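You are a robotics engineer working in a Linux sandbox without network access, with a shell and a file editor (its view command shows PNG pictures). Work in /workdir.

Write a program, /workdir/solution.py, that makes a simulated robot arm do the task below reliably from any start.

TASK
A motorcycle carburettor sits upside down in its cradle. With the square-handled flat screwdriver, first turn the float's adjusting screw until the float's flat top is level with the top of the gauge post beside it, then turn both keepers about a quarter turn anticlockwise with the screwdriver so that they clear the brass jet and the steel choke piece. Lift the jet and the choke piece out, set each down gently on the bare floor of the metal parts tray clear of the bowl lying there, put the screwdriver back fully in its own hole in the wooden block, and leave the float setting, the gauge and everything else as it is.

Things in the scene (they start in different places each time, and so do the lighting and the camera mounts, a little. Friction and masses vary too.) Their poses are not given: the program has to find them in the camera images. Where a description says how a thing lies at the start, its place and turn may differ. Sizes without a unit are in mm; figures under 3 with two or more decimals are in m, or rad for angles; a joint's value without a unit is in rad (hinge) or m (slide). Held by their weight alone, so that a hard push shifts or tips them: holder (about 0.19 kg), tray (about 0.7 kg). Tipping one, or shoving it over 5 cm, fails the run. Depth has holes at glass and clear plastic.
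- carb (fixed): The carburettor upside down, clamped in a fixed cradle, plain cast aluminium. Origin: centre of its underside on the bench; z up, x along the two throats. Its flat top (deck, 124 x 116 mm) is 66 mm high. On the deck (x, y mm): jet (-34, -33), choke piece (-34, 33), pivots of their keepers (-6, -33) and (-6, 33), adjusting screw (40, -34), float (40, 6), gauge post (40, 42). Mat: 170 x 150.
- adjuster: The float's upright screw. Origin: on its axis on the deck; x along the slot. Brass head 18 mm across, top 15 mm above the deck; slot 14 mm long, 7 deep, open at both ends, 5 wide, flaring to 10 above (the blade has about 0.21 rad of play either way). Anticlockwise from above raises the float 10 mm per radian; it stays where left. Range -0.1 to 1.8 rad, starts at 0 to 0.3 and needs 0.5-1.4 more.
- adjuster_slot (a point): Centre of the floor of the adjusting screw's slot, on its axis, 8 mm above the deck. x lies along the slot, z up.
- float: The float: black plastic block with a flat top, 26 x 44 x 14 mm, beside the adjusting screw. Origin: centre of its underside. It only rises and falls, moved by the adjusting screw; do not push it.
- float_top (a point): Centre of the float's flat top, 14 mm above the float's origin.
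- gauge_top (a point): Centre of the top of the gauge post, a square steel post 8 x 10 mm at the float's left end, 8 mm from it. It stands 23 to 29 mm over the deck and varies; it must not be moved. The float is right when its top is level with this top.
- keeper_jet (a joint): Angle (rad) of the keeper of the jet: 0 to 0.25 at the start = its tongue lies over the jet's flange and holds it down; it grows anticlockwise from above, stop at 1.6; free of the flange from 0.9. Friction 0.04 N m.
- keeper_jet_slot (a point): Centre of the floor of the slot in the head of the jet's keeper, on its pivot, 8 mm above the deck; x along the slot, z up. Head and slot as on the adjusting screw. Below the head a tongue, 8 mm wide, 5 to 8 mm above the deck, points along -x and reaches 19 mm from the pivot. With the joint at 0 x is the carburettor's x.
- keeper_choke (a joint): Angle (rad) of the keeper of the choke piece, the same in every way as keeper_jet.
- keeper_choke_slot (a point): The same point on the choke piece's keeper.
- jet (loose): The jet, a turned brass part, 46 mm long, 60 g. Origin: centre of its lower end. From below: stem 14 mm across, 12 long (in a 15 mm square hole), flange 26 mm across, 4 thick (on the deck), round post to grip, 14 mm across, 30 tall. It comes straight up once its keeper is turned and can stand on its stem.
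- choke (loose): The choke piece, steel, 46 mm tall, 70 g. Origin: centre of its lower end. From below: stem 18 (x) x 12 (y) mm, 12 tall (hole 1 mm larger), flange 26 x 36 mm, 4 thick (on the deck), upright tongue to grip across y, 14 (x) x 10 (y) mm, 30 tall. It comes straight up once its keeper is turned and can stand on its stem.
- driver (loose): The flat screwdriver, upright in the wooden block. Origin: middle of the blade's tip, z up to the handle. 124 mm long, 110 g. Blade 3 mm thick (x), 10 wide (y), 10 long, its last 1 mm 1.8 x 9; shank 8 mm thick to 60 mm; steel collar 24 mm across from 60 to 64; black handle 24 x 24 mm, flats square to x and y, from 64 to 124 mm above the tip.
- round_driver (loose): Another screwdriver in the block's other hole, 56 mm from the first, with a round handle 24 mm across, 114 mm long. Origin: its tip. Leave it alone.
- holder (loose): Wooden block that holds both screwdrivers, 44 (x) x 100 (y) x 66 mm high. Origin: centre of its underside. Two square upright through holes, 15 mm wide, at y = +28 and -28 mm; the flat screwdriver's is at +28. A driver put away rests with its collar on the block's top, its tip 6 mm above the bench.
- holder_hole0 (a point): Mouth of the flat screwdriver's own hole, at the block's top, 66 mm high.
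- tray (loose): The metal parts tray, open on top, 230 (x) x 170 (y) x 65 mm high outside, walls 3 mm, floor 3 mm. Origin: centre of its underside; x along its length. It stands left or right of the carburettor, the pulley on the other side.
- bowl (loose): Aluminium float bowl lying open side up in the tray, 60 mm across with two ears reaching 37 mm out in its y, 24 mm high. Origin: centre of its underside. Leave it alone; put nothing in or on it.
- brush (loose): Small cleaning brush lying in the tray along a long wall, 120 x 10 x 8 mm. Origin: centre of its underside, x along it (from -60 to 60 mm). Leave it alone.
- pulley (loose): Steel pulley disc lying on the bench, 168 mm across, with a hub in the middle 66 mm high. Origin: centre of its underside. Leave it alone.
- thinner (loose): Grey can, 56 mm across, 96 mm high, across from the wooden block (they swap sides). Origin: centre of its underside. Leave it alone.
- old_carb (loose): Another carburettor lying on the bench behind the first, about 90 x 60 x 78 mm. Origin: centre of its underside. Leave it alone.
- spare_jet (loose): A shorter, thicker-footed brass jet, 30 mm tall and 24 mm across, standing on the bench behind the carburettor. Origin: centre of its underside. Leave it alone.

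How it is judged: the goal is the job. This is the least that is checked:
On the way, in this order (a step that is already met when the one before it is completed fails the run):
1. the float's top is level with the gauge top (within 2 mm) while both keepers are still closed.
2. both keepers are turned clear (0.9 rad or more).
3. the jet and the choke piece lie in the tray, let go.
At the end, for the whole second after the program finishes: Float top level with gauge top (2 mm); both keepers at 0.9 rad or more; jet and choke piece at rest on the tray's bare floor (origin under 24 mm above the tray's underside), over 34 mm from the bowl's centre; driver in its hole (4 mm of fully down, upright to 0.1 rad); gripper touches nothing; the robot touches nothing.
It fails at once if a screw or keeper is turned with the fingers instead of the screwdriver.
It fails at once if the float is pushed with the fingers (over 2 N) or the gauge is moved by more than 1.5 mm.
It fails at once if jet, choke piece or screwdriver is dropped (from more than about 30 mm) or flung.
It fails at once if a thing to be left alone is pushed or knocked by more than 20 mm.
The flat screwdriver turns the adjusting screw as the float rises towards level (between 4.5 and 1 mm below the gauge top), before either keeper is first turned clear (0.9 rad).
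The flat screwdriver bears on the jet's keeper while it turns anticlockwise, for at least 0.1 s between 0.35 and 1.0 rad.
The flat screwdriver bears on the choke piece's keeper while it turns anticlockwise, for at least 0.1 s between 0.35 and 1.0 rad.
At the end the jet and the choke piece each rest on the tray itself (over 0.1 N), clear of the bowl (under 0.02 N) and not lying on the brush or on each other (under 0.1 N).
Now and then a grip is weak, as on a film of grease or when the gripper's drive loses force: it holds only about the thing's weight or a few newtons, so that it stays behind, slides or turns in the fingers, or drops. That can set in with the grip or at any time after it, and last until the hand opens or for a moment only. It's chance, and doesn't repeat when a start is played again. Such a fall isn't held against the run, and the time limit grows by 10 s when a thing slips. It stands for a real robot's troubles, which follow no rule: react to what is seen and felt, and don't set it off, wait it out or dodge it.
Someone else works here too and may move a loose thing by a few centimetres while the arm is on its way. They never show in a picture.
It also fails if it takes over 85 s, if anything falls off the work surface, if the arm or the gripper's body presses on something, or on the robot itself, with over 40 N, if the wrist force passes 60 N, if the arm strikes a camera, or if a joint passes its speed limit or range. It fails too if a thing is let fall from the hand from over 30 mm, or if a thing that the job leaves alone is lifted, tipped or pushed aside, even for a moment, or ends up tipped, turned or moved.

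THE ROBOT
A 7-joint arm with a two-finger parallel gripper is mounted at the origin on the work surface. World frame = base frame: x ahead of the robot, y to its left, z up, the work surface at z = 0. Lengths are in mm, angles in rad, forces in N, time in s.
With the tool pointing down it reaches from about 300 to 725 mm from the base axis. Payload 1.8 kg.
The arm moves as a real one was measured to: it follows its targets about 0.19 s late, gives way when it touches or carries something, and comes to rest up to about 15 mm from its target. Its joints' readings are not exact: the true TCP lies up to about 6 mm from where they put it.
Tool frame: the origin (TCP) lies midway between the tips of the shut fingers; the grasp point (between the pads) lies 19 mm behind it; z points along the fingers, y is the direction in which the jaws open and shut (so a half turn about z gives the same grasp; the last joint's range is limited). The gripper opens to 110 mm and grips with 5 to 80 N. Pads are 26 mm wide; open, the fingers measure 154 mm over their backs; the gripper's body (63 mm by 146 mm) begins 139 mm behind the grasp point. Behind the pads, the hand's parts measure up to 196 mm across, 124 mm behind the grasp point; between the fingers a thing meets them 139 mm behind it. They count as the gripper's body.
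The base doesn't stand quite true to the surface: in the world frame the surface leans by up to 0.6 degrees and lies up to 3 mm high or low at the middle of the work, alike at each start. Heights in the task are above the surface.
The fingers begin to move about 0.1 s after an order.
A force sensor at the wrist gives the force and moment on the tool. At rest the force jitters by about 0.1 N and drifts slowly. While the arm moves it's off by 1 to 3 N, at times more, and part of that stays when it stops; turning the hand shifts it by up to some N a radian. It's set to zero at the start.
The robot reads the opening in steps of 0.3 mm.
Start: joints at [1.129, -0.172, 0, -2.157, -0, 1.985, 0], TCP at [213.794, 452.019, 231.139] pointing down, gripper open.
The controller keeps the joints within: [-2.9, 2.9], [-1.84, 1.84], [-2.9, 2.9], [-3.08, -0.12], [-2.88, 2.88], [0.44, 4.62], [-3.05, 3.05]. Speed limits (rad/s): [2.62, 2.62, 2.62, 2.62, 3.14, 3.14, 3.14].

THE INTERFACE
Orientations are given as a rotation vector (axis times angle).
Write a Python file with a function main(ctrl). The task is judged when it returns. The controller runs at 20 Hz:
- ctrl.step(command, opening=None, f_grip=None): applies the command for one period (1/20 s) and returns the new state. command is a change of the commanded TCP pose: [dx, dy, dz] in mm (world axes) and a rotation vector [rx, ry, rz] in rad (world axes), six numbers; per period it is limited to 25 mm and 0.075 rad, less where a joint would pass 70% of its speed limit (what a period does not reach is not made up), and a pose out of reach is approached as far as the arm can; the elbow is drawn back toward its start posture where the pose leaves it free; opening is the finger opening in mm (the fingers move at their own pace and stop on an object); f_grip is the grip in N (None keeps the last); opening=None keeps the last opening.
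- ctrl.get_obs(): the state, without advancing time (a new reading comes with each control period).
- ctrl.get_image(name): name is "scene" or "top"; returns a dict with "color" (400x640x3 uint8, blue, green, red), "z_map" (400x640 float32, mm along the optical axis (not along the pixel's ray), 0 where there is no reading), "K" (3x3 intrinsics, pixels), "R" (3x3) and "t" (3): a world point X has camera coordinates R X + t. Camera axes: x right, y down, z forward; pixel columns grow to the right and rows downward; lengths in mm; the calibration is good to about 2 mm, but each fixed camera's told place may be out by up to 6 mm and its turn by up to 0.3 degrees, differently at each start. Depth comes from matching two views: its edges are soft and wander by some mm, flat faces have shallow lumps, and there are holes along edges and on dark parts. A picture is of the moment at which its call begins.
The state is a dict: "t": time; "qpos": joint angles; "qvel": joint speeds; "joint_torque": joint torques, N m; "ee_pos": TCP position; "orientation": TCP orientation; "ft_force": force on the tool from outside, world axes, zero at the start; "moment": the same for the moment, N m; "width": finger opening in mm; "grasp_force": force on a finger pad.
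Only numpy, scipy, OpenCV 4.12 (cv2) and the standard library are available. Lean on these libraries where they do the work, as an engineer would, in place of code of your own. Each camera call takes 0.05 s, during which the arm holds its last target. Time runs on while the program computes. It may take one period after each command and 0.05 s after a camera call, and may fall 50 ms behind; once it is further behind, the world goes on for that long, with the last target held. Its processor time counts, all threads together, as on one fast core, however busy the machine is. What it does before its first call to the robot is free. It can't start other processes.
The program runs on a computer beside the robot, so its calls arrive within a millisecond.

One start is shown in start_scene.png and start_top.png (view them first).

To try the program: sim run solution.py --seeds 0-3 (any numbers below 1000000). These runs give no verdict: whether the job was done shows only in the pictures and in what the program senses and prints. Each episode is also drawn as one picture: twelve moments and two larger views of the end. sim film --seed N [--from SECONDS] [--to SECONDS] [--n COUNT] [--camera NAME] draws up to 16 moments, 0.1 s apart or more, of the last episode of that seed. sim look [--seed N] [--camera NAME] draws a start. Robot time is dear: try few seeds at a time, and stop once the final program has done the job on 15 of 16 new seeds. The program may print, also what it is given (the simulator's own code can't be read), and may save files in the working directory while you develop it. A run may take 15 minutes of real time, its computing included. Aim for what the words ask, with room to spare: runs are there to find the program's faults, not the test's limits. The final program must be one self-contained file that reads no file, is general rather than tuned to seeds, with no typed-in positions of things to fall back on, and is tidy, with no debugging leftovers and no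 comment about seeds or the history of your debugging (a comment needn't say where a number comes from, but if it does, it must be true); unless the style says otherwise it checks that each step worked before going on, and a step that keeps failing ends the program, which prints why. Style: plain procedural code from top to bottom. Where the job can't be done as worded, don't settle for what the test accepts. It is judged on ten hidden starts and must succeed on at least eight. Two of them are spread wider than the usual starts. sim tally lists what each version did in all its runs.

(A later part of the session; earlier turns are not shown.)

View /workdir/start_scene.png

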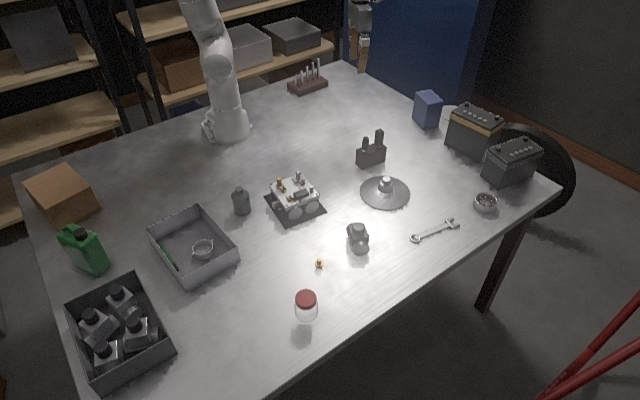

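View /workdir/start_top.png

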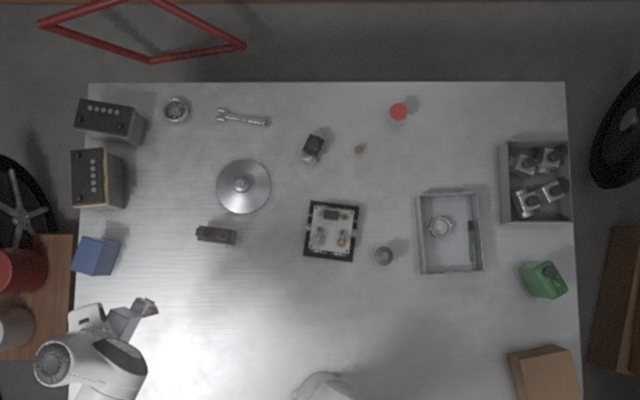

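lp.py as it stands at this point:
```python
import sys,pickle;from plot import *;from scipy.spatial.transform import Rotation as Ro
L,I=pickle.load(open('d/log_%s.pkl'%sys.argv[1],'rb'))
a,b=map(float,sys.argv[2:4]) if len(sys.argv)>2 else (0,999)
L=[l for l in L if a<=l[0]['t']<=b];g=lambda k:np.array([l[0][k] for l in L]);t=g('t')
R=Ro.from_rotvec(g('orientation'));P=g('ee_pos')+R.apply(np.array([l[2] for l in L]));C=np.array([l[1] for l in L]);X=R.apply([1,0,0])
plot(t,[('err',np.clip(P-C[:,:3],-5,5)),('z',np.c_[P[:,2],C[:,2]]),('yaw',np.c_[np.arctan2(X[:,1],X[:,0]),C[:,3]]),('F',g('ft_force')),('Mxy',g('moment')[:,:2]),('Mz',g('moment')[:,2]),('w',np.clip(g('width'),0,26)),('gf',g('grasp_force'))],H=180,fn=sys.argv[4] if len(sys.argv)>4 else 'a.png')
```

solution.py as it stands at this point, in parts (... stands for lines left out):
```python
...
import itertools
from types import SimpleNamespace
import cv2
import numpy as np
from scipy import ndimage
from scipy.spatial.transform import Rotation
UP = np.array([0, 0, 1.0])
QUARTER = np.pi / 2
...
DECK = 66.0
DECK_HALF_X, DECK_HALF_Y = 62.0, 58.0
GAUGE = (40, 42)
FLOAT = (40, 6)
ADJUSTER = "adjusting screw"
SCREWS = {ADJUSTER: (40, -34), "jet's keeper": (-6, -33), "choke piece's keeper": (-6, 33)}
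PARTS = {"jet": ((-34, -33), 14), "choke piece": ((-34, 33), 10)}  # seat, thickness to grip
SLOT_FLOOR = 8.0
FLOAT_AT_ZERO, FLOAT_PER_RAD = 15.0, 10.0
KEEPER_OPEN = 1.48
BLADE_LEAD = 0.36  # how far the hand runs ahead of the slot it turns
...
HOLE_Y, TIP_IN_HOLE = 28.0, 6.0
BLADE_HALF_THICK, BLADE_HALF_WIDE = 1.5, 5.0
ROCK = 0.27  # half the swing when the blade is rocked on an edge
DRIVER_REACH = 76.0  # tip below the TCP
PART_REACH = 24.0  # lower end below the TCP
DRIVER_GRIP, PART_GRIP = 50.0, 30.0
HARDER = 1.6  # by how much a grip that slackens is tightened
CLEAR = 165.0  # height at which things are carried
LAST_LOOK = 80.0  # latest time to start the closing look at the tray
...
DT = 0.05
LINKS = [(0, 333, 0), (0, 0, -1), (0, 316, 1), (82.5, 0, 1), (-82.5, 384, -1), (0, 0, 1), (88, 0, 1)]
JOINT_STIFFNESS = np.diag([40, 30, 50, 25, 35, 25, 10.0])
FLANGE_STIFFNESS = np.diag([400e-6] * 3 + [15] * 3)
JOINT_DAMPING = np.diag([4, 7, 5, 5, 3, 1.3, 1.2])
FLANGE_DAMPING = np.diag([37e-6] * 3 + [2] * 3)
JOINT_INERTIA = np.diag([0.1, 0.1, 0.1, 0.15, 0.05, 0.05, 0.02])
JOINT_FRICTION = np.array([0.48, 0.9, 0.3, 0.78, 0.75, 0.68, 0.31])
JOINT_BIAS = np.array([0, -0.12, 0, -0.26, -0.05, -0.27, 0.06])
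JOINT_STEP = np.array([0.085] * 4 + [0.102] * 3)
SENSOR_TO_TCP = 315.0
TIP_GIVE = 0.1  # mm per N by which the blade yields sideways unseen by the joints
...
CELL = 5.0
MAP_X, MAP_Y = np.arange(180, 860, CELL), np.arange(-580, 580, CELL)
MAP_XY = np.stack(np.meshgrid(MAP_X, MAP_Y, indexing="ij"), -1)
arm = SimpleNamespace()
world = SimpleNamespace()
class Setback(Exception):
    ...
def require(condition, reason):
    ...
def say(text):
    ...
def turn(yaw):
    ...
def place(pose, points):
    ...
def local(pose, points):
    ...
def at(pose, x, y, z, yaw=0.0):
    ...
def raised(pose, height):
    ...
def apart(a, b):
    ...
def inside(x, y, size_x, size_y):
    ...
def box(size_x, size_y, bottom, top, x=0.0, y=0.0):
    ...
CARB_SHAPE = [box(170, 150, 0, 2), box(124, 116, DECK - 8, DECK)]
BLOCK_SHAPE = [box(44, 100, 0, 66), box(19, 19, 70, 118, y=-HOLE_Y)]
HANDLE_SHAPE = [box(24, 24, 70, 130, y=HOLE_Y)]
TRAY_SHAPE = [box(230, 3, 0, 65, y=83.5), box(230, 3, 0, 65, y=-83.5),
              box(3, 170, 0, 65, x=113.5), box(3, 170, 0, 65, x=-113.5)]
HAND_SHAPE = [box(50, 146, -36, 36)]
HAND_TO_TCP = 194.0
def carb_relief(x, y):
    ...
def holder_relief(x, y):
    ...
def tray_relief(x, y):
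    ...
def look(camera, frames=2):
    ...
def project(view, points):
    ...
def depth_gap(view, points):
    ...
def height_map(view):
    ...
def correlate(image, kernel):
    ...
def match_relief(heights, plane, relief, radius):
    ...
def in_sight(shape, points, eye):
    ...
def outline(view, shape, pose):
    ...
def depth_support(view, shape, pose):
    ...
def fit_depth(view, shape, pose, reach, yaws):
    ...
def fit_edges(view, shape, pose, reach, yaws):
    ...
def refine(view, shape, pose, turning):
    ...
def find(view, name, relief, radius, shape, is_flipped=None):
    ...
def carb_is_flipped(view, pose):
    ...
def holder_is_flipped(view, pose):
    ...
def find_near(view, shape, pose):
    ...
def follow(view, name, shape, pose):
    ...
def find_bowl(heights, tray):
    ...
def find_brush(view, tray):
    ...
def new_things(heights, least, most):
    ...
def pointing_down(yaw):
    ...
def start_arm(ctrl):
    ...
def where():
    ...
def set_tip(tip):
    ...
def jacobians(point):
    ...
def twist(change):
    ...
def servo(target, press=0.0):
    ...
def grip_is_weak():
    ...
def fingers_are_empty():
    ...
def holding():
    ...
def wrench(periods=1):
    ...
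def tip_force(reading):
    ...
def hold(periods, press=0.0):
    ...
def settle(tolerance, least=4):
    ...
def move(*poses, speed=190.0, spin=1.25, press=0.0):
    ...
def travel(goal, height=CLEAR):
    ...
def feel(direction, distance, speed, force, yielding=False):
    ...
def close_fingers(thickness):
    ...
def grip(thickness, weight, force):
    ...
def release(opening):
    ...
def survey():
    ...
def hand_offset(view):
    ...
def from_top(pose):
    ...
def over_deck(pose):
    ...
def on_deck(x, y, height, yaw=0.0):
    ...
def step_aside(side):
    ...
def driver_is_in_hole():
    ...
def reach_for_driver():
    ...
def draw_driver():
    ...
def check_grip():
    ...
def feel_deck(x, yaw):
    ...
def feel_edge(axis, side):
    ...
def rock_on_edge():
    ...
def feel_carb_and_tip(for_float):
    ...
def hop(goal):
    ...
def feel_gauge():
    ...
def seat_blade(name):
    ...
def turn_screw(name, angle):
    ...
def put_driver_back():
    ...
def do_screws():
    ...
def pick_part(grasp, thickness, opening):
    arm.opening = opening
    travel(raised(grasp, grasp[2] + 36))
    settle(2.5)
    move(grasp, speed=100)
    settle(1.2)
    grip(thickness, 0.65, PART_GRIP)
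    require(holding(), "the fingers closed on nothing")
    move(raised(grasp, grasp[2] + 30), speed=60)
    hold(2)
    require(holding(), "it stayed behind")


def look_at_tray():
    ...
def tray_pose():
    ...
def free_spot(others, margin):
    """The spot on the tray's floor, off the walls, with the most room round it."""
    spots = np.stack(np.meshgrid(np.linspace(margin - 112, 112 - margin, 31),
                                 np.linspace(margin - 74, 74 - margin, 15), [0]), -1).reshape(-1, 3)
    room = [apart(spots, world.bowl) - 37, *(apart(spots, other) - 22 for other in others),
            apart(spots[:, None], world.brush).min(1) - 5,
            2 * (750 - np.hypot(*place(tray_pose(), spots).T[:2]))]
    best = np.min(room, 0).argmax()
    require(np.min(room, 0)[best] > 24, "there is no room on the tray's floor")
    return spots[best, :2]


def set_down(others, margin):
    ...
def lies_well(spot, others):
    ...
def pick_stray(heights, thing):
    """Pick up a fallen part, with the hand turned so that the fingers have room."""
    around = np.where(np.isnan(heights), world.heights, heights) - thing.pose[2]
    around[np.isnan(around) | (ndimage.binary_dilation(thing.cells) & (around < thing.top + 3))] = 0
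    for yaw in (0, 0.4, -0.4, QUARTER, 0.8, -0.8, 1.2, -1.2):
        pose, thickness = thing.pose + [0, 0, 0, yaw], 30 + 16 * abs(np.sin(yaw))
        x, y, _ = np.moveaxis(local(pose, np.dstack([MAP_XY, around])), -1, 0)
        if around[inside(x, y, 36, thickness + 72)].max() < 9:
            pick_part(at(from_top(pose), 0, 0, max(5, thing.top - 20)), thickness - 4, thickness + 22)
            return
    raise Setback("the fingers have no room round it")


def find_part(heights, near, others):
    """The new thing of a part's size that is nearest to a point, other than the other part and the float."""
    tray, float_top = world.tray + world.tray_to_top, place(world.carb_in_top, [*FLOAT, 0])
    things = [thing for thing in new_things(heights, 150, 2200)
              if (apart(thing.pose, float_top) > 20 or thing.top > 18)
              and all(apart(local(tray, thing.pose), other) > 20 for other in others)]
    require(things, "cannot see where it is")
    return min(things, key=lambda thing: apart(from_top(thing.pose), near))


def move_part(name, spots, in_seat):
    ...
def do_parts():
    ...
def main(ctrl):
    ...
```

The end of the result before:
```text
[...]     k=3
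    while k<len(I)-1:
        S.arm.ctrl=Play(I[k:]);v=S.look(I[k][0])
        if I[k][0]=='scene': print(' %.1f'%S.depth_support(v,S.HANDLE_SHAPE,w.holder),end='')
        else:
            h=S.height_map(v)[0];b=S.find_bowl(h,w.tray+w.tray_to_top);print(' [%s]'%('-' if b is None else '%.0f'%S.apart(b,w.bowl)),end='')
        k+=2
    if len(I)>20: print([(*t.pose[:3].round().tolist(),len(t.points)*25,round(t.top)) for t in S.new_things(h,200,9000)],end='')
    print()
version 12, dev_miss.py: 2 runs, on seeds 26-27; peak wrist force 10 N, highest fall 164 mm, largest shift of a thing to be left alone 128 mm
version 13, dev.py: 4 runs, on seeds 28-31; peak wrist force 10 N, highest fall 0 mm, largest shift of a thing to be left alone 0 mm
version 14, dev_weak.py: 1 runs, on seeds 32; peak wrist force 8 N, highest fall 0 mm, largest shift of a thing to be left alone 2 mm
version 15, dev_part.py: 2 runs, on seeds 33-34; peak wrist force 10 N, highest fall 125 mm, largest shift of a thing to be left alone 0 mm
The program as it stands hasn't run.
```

```bash
cd /workdir && python3 - <<'EOF'
s=open('solution.py').read()
def rep(a,b):
    global s
    assert s.count(a)==1,(s.count(a),a)
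    s=s.replace(a,b)
rep('''    for yaw in (0, 0.4, -0.4, QUARTER, 0.8, -0.8, 1.2, -1.2):
        pose, thickness = thing.pose + [0, 0, 0, yaw], 30 + 16 * abs(np.sin(yaw))
''','''    for shift, yaw in itertools.product((0, 8, -8), (0, 0.4, -0.4, QUARTER, 0.8, -0.8, 1.2, -1.2)):
        pose, thickness = thing.pose + [0, 0, 0, yaw], 30 + 16 * abs(np.sin(yaw))
        pose[:3] = place(pose, [shift, 0, 0])
''')
rep("np.linspace(margin - 112, 112 - margin, 31)","np.linspace(margin - 119, 119 - margin, 31)")
open('solution.py','w').write(s)
EOF
cat > off3.py <<'EOF'
exec(open('off.py').read().split('for f in')[0])
import sys
L,I=pickle.load(open('d/log_%s.pkl'%sys.argv[1],'rb'))
S.start_arm(Play(I));S.survey();w=S.world;w.carb=w.carb_in_top
k=[i for i,x in enumerate(I) if x[0]=='top' and x[1]['t']>float(sys.argv[2])][0]
S.arm.ctrl=Play(I[k:]);h=S.height_map(S.look('top'))[0]
T=S.new_things(h,150,2200);print([(t.pose,t.top) for t in T])
t=S.find_part(h,np.r_[w.tray[:3],0],[])
i,j=np.argwhere(t.cells).mean(0).round().astype(int)
print(np.nan_to_num(h[i-12:i+13,j-10:j+11],nan=-9).round().astype(int))
S.pick_part=lambda *a:print('pick',a)
S.pick_stray(h,t)
EOF
python3 off3.py 3244 52
```

```text
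[(array([571.02,  13.41,  79.98,   1.69]), np.float32(12.262199)), (array([ 667.  , -179.03,    1.09,    2.9 ]), np.float32(20.813286))]
[[ 1  1  5  4  5 11 23 36 11  0  0  4  0  2  2  1  5 -1 -1 -1  0]
 [ 3  2  3  2  7 12 25 39 16  1  0  4  2  3  2  1 -1 -3 -1  0 -6]
 [ 3  1  4  3  7 17 32 36 17 -1  0  3  4  2  4  2  0 -4  1 -2 -3]
 [ 2  3  4  6 12 15 38 45 17  1  0  0  1  0  2  1 -2 -1 -2 -2 -7]
 [ 3  2  5  6  5 23 48 42 18  2  1  0  2  1  1  2 -2 -4 -2 -6 -5]
 [ 2  1  4  6 14 16 45 42 19  5  3  4  0  5 -4  0  2  1 -2 -5  0]
 [ 2  1  2  5 10 13 33 41 16  3  2  2  3 -2  2 -1 -3 -5 -2 -4 -2]
 [ 0  2  4  6 10 15 27 34 10  2  2  3  1  1  1  0 -2 -4 -3 -2 -1]
 [ 3  3  2  4  4 15 -9 32 11  2  2  4 -1 -2  0 -3 -3 -1 -2  1 -3]
 [ 2  2  3  2  3 13 24 32  7  4 10 13  3 -1 -1 -1 -2 -3 -2  0 -4]
 [ 3  2 -6  3  6 10 26 35 14  9 18 19 10  0  3 -1  1  0  0 -2 -3]
 [ 4  3  4  2  4 10 32 33 14 15 22 19  8  0  4  3 -1 -5 -2  0  2]
 [ 4  3  1  4  6 15 38 34 12 15 22 18  9  1 -5 -2  1  1 -1  0 -2]
 [ 2  2 -2  4 11 23 40 28  8  9 19 11  6  1  1 -1 -1  1 -1 -1  2]
 [ 4  3  4  2 12 27 43 24  9 14 12  9  1  1  0  0  0  1  3  2  1]
 [ 3  6  3  3 13 28 41 23  9 16 14  3  0  1 -1  0  0  1  1 -4 -1]
 [ 3 -2  0  0 15 27 34 11  9 12  7  2  0 -1 -1 -2  1  0  1 -1  0]
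 [ 4  2  1  4 18 -9 33 12  7  8  1  3 -2 -1  1 -3 -1  0 -2 -2 -2]
 [ 5  1  5  5 18 -9 31  9  5  3  2  3  0 -1 -1 -1 -3  1  0 -1  0]
 [ 1  4  1  4 19 32 25  5  2 -1  0  1 -2 -5 -2 -6 -5  0 -4 -1  1]
 [ 4  0  3  6 19 36 34  8  2 -3  0  1 -1 -2  1 -2 -3 -4 -2 -1 -2]
 [ 1  6  0  5 14 44 29  3  2  2  0 -1 -2 -3 -3 -2 -3 -2 -1 -4 -1]
 [ 3  3  4  6 16 38 34  8  2  0  2  1 -1 -3 -2 -1 -4 -3 -4 -4 -1]
 [ 4  4  5  5  9 46 31  9  4  2  1  2  2 -2  0 -2 -4  0 -2 -3 -2]
 [ 4  2  5 10  9 39 24  6  4  4  2  1  0 -1 -2 -5 -4 -3 -6 -1 -1]]
Traceback (most recent call last):
  File "/workdir/off3.py", line 12, in <module>
    S.pick_stray(h,t)
    ~~~~~~~~~~~~^^^^^
  File "/workdir/solution.py", line 985, in pick_stray
    raise Setback("the fingers have no room round it")
solution.Setback: the fingers have no room round it
```

```bash
cd /workdir && python3 - <<'EOF'
s=open('solution.py').read()
a=s.index("    for shift, yaw in itertools.product((0, 8, -8)");b=s.index("def find_part")
s=s[:a]+'''    grasps = []
    for shift, yaw in itertools.product((0, 8, -8), (0, 0.4, -0.4, QUARTER, 0.8, -0.8, 1.2, -1.2)):
        pose, thickness = thing.pose + [0, 0, 0, yaw], 30 + 16 * abs(np.sin(yaw))
        pose[:3] = place(pose, [shift, 0, 0])
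        x, y, _ = np.moveaxis(local(pose, np.dstack([MAP_XY, around])), -1, 0)
        grasps.append((max(9, around[inside(x, y, 34, thickness + 72)].max()), pose, thickness))
    obstacle, pose, thickness = min(grasps, key=lambda grasp: grasp[0])
    require(obstacle < 20, "the fingers have no room round it")
    pick_part(at(from_top(pose), 0, 0, max(5, thing.top - 20)), thickness - 4, thickness + 22)


'''+s[b:]
open('solution.py','w').write(s)
EOF
python3 off3.py 3244 52 | tail -2; (cat solution.py hook2.py wrap.py inj.py; echo "MODE='part'") > dev_part.py; sim run dev_part.py --seeds 33
```

```text
 [ 4  2  5 10  9 39 24  6  4  4  2  1  0 -1 -2 -5 -4 -3 -6 -1 -1]]
pick (array([ 666.01, -171.09,   13.23,   -1.45]), np.float64(40.91262537547562), np.float64(66.91262537547561))
seed 33: ran (85.61 s, 0.86 s of it while the program computed)
  peaks (forces smoothed over 0.04 s; joint_speed as a share of its limit): {'wrist_N': 7.78, 'joint_speed': 0.43}
  printed:
     20.9 s  gauge top is 25.1 mm over the deck
     25.4 s  adjusting screw turned to 0.99 rad against 0.052 N m
     30.2 s  jet's keeper turned to 1.47 rad against 0.057 N m
     35.5 s  choke piece's keeper turned to 1.47 rad against 0.056 N m
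     40.8 s  screwdriver put back, -0.3 mm from the height it was taken at
     49.5 s  setback with the jet: it fell on the way
     65.0 s  jet is in the tray
     76.2 s  choke piece is in the tray
     79.5 s  the jet is not standing clear where it was left
     80.3 s  setback with the jet: cannot see where it is
     81.5 s  setback with the jet: cannot see where it is
     82.7 s  setback with the jet: cannot see where it is
     83.9 s  setback with the jet: cannot see where it is
     84.3 s  stopped: moving the jet keeps failing
    log 3244
seed 33 drawn, picture: /workdir/pics/film_52_33.png
1 run
```

View /workdir/pics/film_52_33.png

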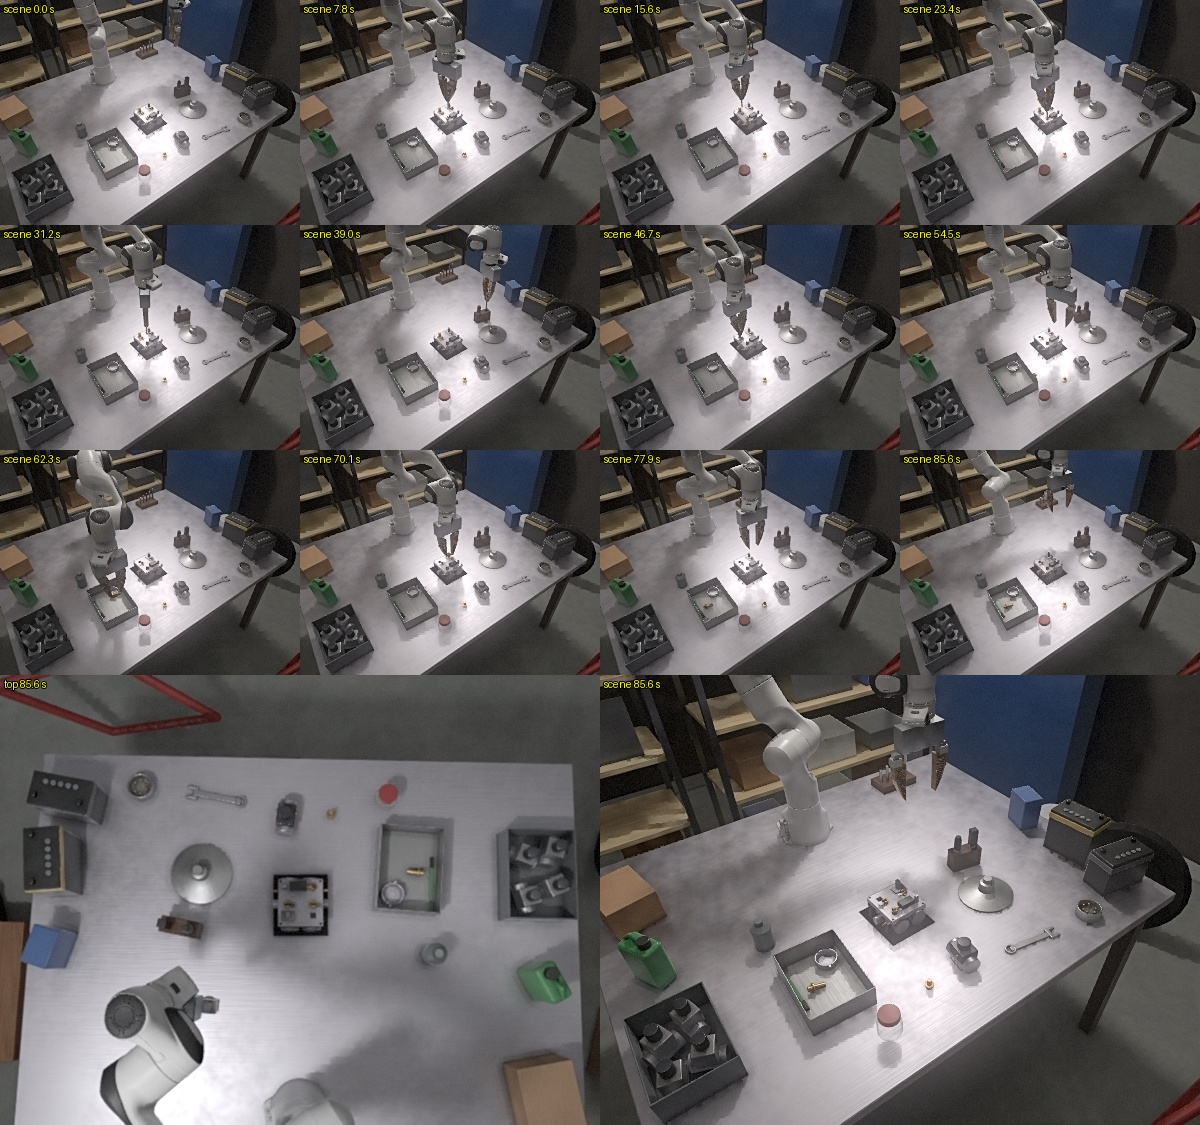

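```bash
cd /workdir && cat > off4.py <<'EOF'
exec(open('off.py').read().split('for f in')[0])
import sys,cv2
L,I=pickle.load(open('d/log_%s.pkl'%sys.argv[1],'rb'))
S.start_arm(Play(I));S.survey();w=S.world;w.carb=w.carb_in_top
print([(x[0],round(x[1]['t'],1)) for x in I]);tr=w.tray+w.tray_to_top;print(tr,w.bowl,w.brush[0])
a=S.free_spot([],40);b=S.free_spot([a],40);print('nominal',a,b)
a=S.free_spot([],50);b=S.free_spot([a],40);print('stray',a,b)
k=[i for i,x in enumerate(I) if x[0]=='top' and x[1]['t']>float(sys.argv[2])]
if k:
  S.arm.ctrl=Play(I[k[0]:]);v=S.look('top');h=S.height_map(v)[0]
  T=S.new_things(h,50,9200);print([(S.local(tr,t.pose),t.top,t.cells.sum()*25) for t in T])
im=cv2.imread('pics/film_52_33.png');cv2.imwrite('a.png',np.hstack([cv2.resize(im[805:925,355:475],None,fx=5,fy=5,interpolation=cv2.INTER_CUBIC),cv2.resize(im[920:1040,765:885],None,fx=5,fy=5,interpolation=cv2.INTER_CUBIC)]))
EOF
python3 off4.py 3244 78
```

View /workdir/a.png

```text
[('top', 0.1), ('top', 0.1), ('top', 0.1), ('scene', 0.2), ('scene', 0.2), ('scene', 2.6), ('scene', 2.6), ('scene', 37.7), ('scene', 37.8), ('scene', 42.1), ('scene', 42.2), ('scene', 47.0), ('scene', 47.1), ('top', 47.2), ('top', 47.2), ('top', 52.6), ('top', 52.7), ('scene', 52.8), ('scene', 52.8), ('top', 52.9), ('top', 53.0), ('scene', 58.9), ('scene', 58.9), ('top', 59.0), ('top', 59.1), ('scene', 61.9), ('scene', 62.0), ('scene', 70.6), ('scene', 70.6), ('top', 70.7), ('top', 70.7), ('scene', 73.1)]
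[ 627.4  -280.43    5.75   -0.06] [-69.52  36.66] [-100.  -68.]
nominal [36.87 24.29] [-10.53 -19.43]
stray [36.8 24. ] [-10.53 -19.43]
```

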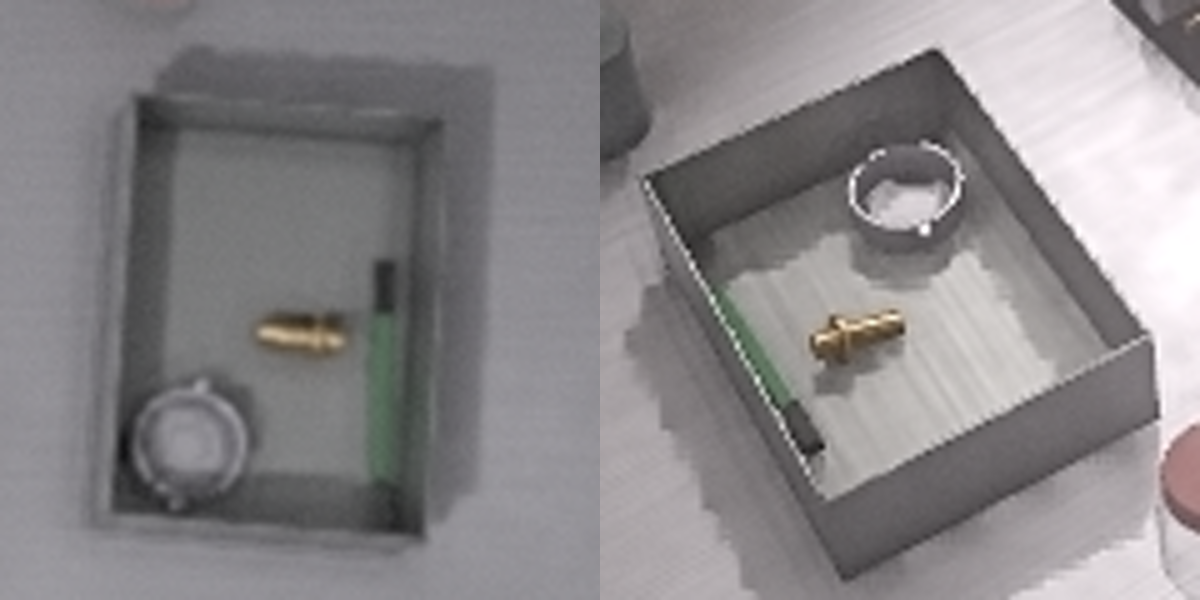

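```bash
cd /workdir && python3 - <<'EOF'
s=open('solution.py').read()
def rep(a,b):
    global s
    assert s.count(a)==1,(s.count(a),a)
    s=s.replace(a,b)
rep('''    arm.opening = opening
    travel(raised(grasp, grasp[2] + 36))
''','''    arm.opening = max(arm.opening, opening)
    travel(raised(grasp, grasp[2] + 36))
    arm.opening = opening
''')
rep('''require(holding(), "the fingers closed on nothing")''','''require(holding() and arm.obs["width"] < thickness + 12, "the fingers did not close on it")''')
open('solution.py','w').write(s)
EOF
(cat solution.py hook2.py wrap.py inj.py; echo "MODE='part'") > dev_part.py; sim run dev_part.py --seeds 33; python3 -m pyflakes solution.py; awk 'length>120' solution.py
```

```bash
cd /workdir && sim run solution.py --seeds 100-107
```

```text
seed 33: ran (80.93 s, 0.62 s of it while the program computed)
  peaks (forces smoothed over 0.04 s; joint_speed as a share of its limit): {'wrist_N': 7.26, 'joint_speed': 0.43}
  printed:
     20.9 s  gauge top is 25.0 mm over the deck
     25.4 s  adjusting screw turned to 0.99 rad against 0.051 N m
     30.3 s  jet's keeper turned to 1.47 rad against 0.057 N m
     35.6 s  choke piece's keeper turned to 1.47 rad against 0.059 N m
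     41.4 s  screwdriver put back, -0.2 mm from the height it was taken at
     50.0 s  setback with the jet: it fell on the way
     65.0 s  jet is in the tray
     75.3 s  choke piece is in the tray
     78.7 s  the jet is not standing clear where it was left
     79.5 s  jet is in the tray
     79.5 s  done
    log 3244
seed 33 drawn, picture: /workdir/pics/film_53_33.png
1 run
```

```text
seed 100: ran (69.05 s, 0.6 s of it while the program computed)
  peaks (forces smoothed over 0.04 s; joint_speed as a share of its limit): {'wrist_N': 9.51, 'joint_speed': 0.49}
  printed:
      8.8 s  setback: the grip on the screwdriver slackened
     22.9 s  gauge top is 27.1 mm over the deck
     27.1 s  adjusting screw turned to 1.20 rad against 0.050 N m
     32.1 s  jet's keeper turned to 1.47 rad against 0.057 N m
     37.2 s  choke piece's keeper turned to 1.47 rad against 0.049 N m
     44.1 s  screwdriver put back, 5.2 mm from the height it was taken at
     55.5 s  jet is in the tray
     64.6 s  choke piece is in the tray
     67.8 s  done
seed 101: ran (66.48 s, 0.78 s of it while the program computed)
  peaks (forces smoothed over 0.04 s; joint_speed as a share of its limit): {'wrist_N': 9.78, 'joint_speed': 0.52}
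  printed:
     21.0 s  gauge top is 26.7 mm over the deck
     25.8 s  adjusting screw turned to 1.16 rad against 0.049 N m
     30.8 s  jet's keeper turned to 1.47 rad against 0.043 N m
     36.0 s  choke piece's keeper turned to 1.47 rad against 0.054 N m
     40.7 s  screwdriver put back, -0.3 mm from the height it was taken at
     51.7 s  jet is in the tray
     61.8 s  choke piece is in the tray
     65.2 s  done
seed 102: ran (68.23 s, 0.58 s of it while the program computed)
  peaks (forces smoothed over 0.04 s; joint_speed as a share of its limit): {'wrist_N': 8.44, 'joint_speed': 0.51}
  printed:
     22.3 s  gauge top is 26.9 mm over the deck
     26.4 s  adjusting screw turned to 1.18 rad against 0.056 N m
     31.4 s  jet's keeper turned to 1.46 rad against 0.054 N m
     36.5 s  choke piece's keeper turned to 1.47 rad against 0.053 N m
     42.3 s  screwdriver put back, -0.3 mm from the height it was taken at
     54.0 s  jet is in the tray
     63.7 s  choke piece is in the tray
     66.9 s  done
seed 103: ran (65.83 s, 0.68 s of it while the program computed)
  peaks (forces smoothed over 0.04 s; joint_speed as a share of its limit): {'wrist_N': 8.67, 'joint_speed': 0.54}
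  printed:
     21.2 s  gauge top is 22.9 mm over the deck
     25.3 s  adjusting screw turned to 0.78 rad against 0.054 N m
     30.0 s  jet's keeper turned to 1.47 rad against 0.061 N m
     35.4 s  choke piece's keeper turned to 1.47 rad against 0.051 N m
     40.5 s  screwdriver put back, -0.2 mm from the height it was taken at
     51.1 s  jet is in the tray
     61.2 s  choke piece is in the tray
     64.5 s  done
seed 104: ran (69.89 s, 0.64 s of it while the program computed)
  peaks (forces smoothed over 0.04 s; joint_speed as a share of its limit): {'wrist_N': 9.96, 'joint_speed': 0.48}
  printed:
     20.5 s  gauge top is 26.3 mm over the deck
     24.6 s  adjusting screw turned to 1.12 rad against 0.054 N m
     29.5 s  jet's keeper turned to 1.47 rad against 0.059 N m
     34.6 s  choke piece's keeper turned to 1.47 rad against 0.056 N m
     45.0 s  screwdriver put back, -0.3 mm from the height it was taken at
     56.1 s  jet is in the tray
     65.4 s  choke piece is in the tray
     68.6 s  done
seed 105: ran (67.54 s, 0.69 s of it while the program computed)
  peaks (forces smoothed over 0.04 s; joint_speed as a share of its limit): {'wrist_N': 8.18, 'joint_speed': 0.52}
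  printed:
     22.1 s  gauge top is 26.2 mm over the deck
     26.2 s  adjusting screw turned to 1.11 rad against 0.053 N m
     31.2 s  jet's keeper turned to 1.47 rad against 0.051 N m
     37.0 s  choke piece's keeper turned to 1.46 rad against 0.051 N m
     42.0 s  screwdriver put back, -0.2 mm from the height it was taken at
     53.1 s  jet is in the tray
     63.1 s  choke piece is in the tray
     66.2 s  done
seed 106: ran (67.62 s, 0.67 s of it while the program computed)
  peaks (forces smoothed over 0.04 s; joint_speed as a share of its limit): {'wrist_N': 8.63, 'joint_speed': 0.6}
  printed:
     22.2 s  gauge top is 26.0 mm over the deck
     26.5 s  adjusting screw turned to 1.09 rad against 0.057 N m
     31.5 s  jet's keeper turned to 1.47 rad against 0.065 N m
     36.7 s  choke piece's keeper turned to 1.47 rad against 0.065 N m
     42.1 s  screwdriver put back, -0.3 mm from the height it was taken at
     52.8 s  jet is in the tray
     63.0 s  choke piece is in the tray
     66.3 s  done
seed 107: ran (67.54 s, 0.79 s of it while the program computed)
  peaks (forces smoothed over 0.04 s; joint_speed as a share of its limit): {'wrist_N': 8.35, 'joint_speed': 0.43}
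  printed:
     21.0 s  gauge top is 26.2 mm over the deck
     25.2 s  adjusting screw turned to 1.11 rad against 0.051 N m
     30.2 s  jet's keeper turned to 1.47 rad against 0.048 N m
     35.5 s  choke piece's keeper turned to 1.47 rad against 0.052 N m
     41.4 s  screwdriver put back, -0.3 mm from the height it was taken at
     52.7 s  jet is in the tray
     62.8 s  choke piece is in the tray
     66.2 s  done
seed 100 drawn, picture: /workdir/pics/film_61_100.png
seed 101 drawn, picture: /workdir/pics/film_61_101.png
seed 102 drawn, picture: /workdir/pics/film_61_102.png
seed 103 drawn, picture: /workdir/pics/film_61_103.png
seed 104 drawn, picture: /workdir/pics/film_61_104.png
seed 105 drawn, picture: /workdir/pics/film_61_105.png
seed 106 drawn, picture: /workdir/pics/film_61_106.png
seed 107 drawn, picture: /workdir/pics/film_61_107.png
8 run
```

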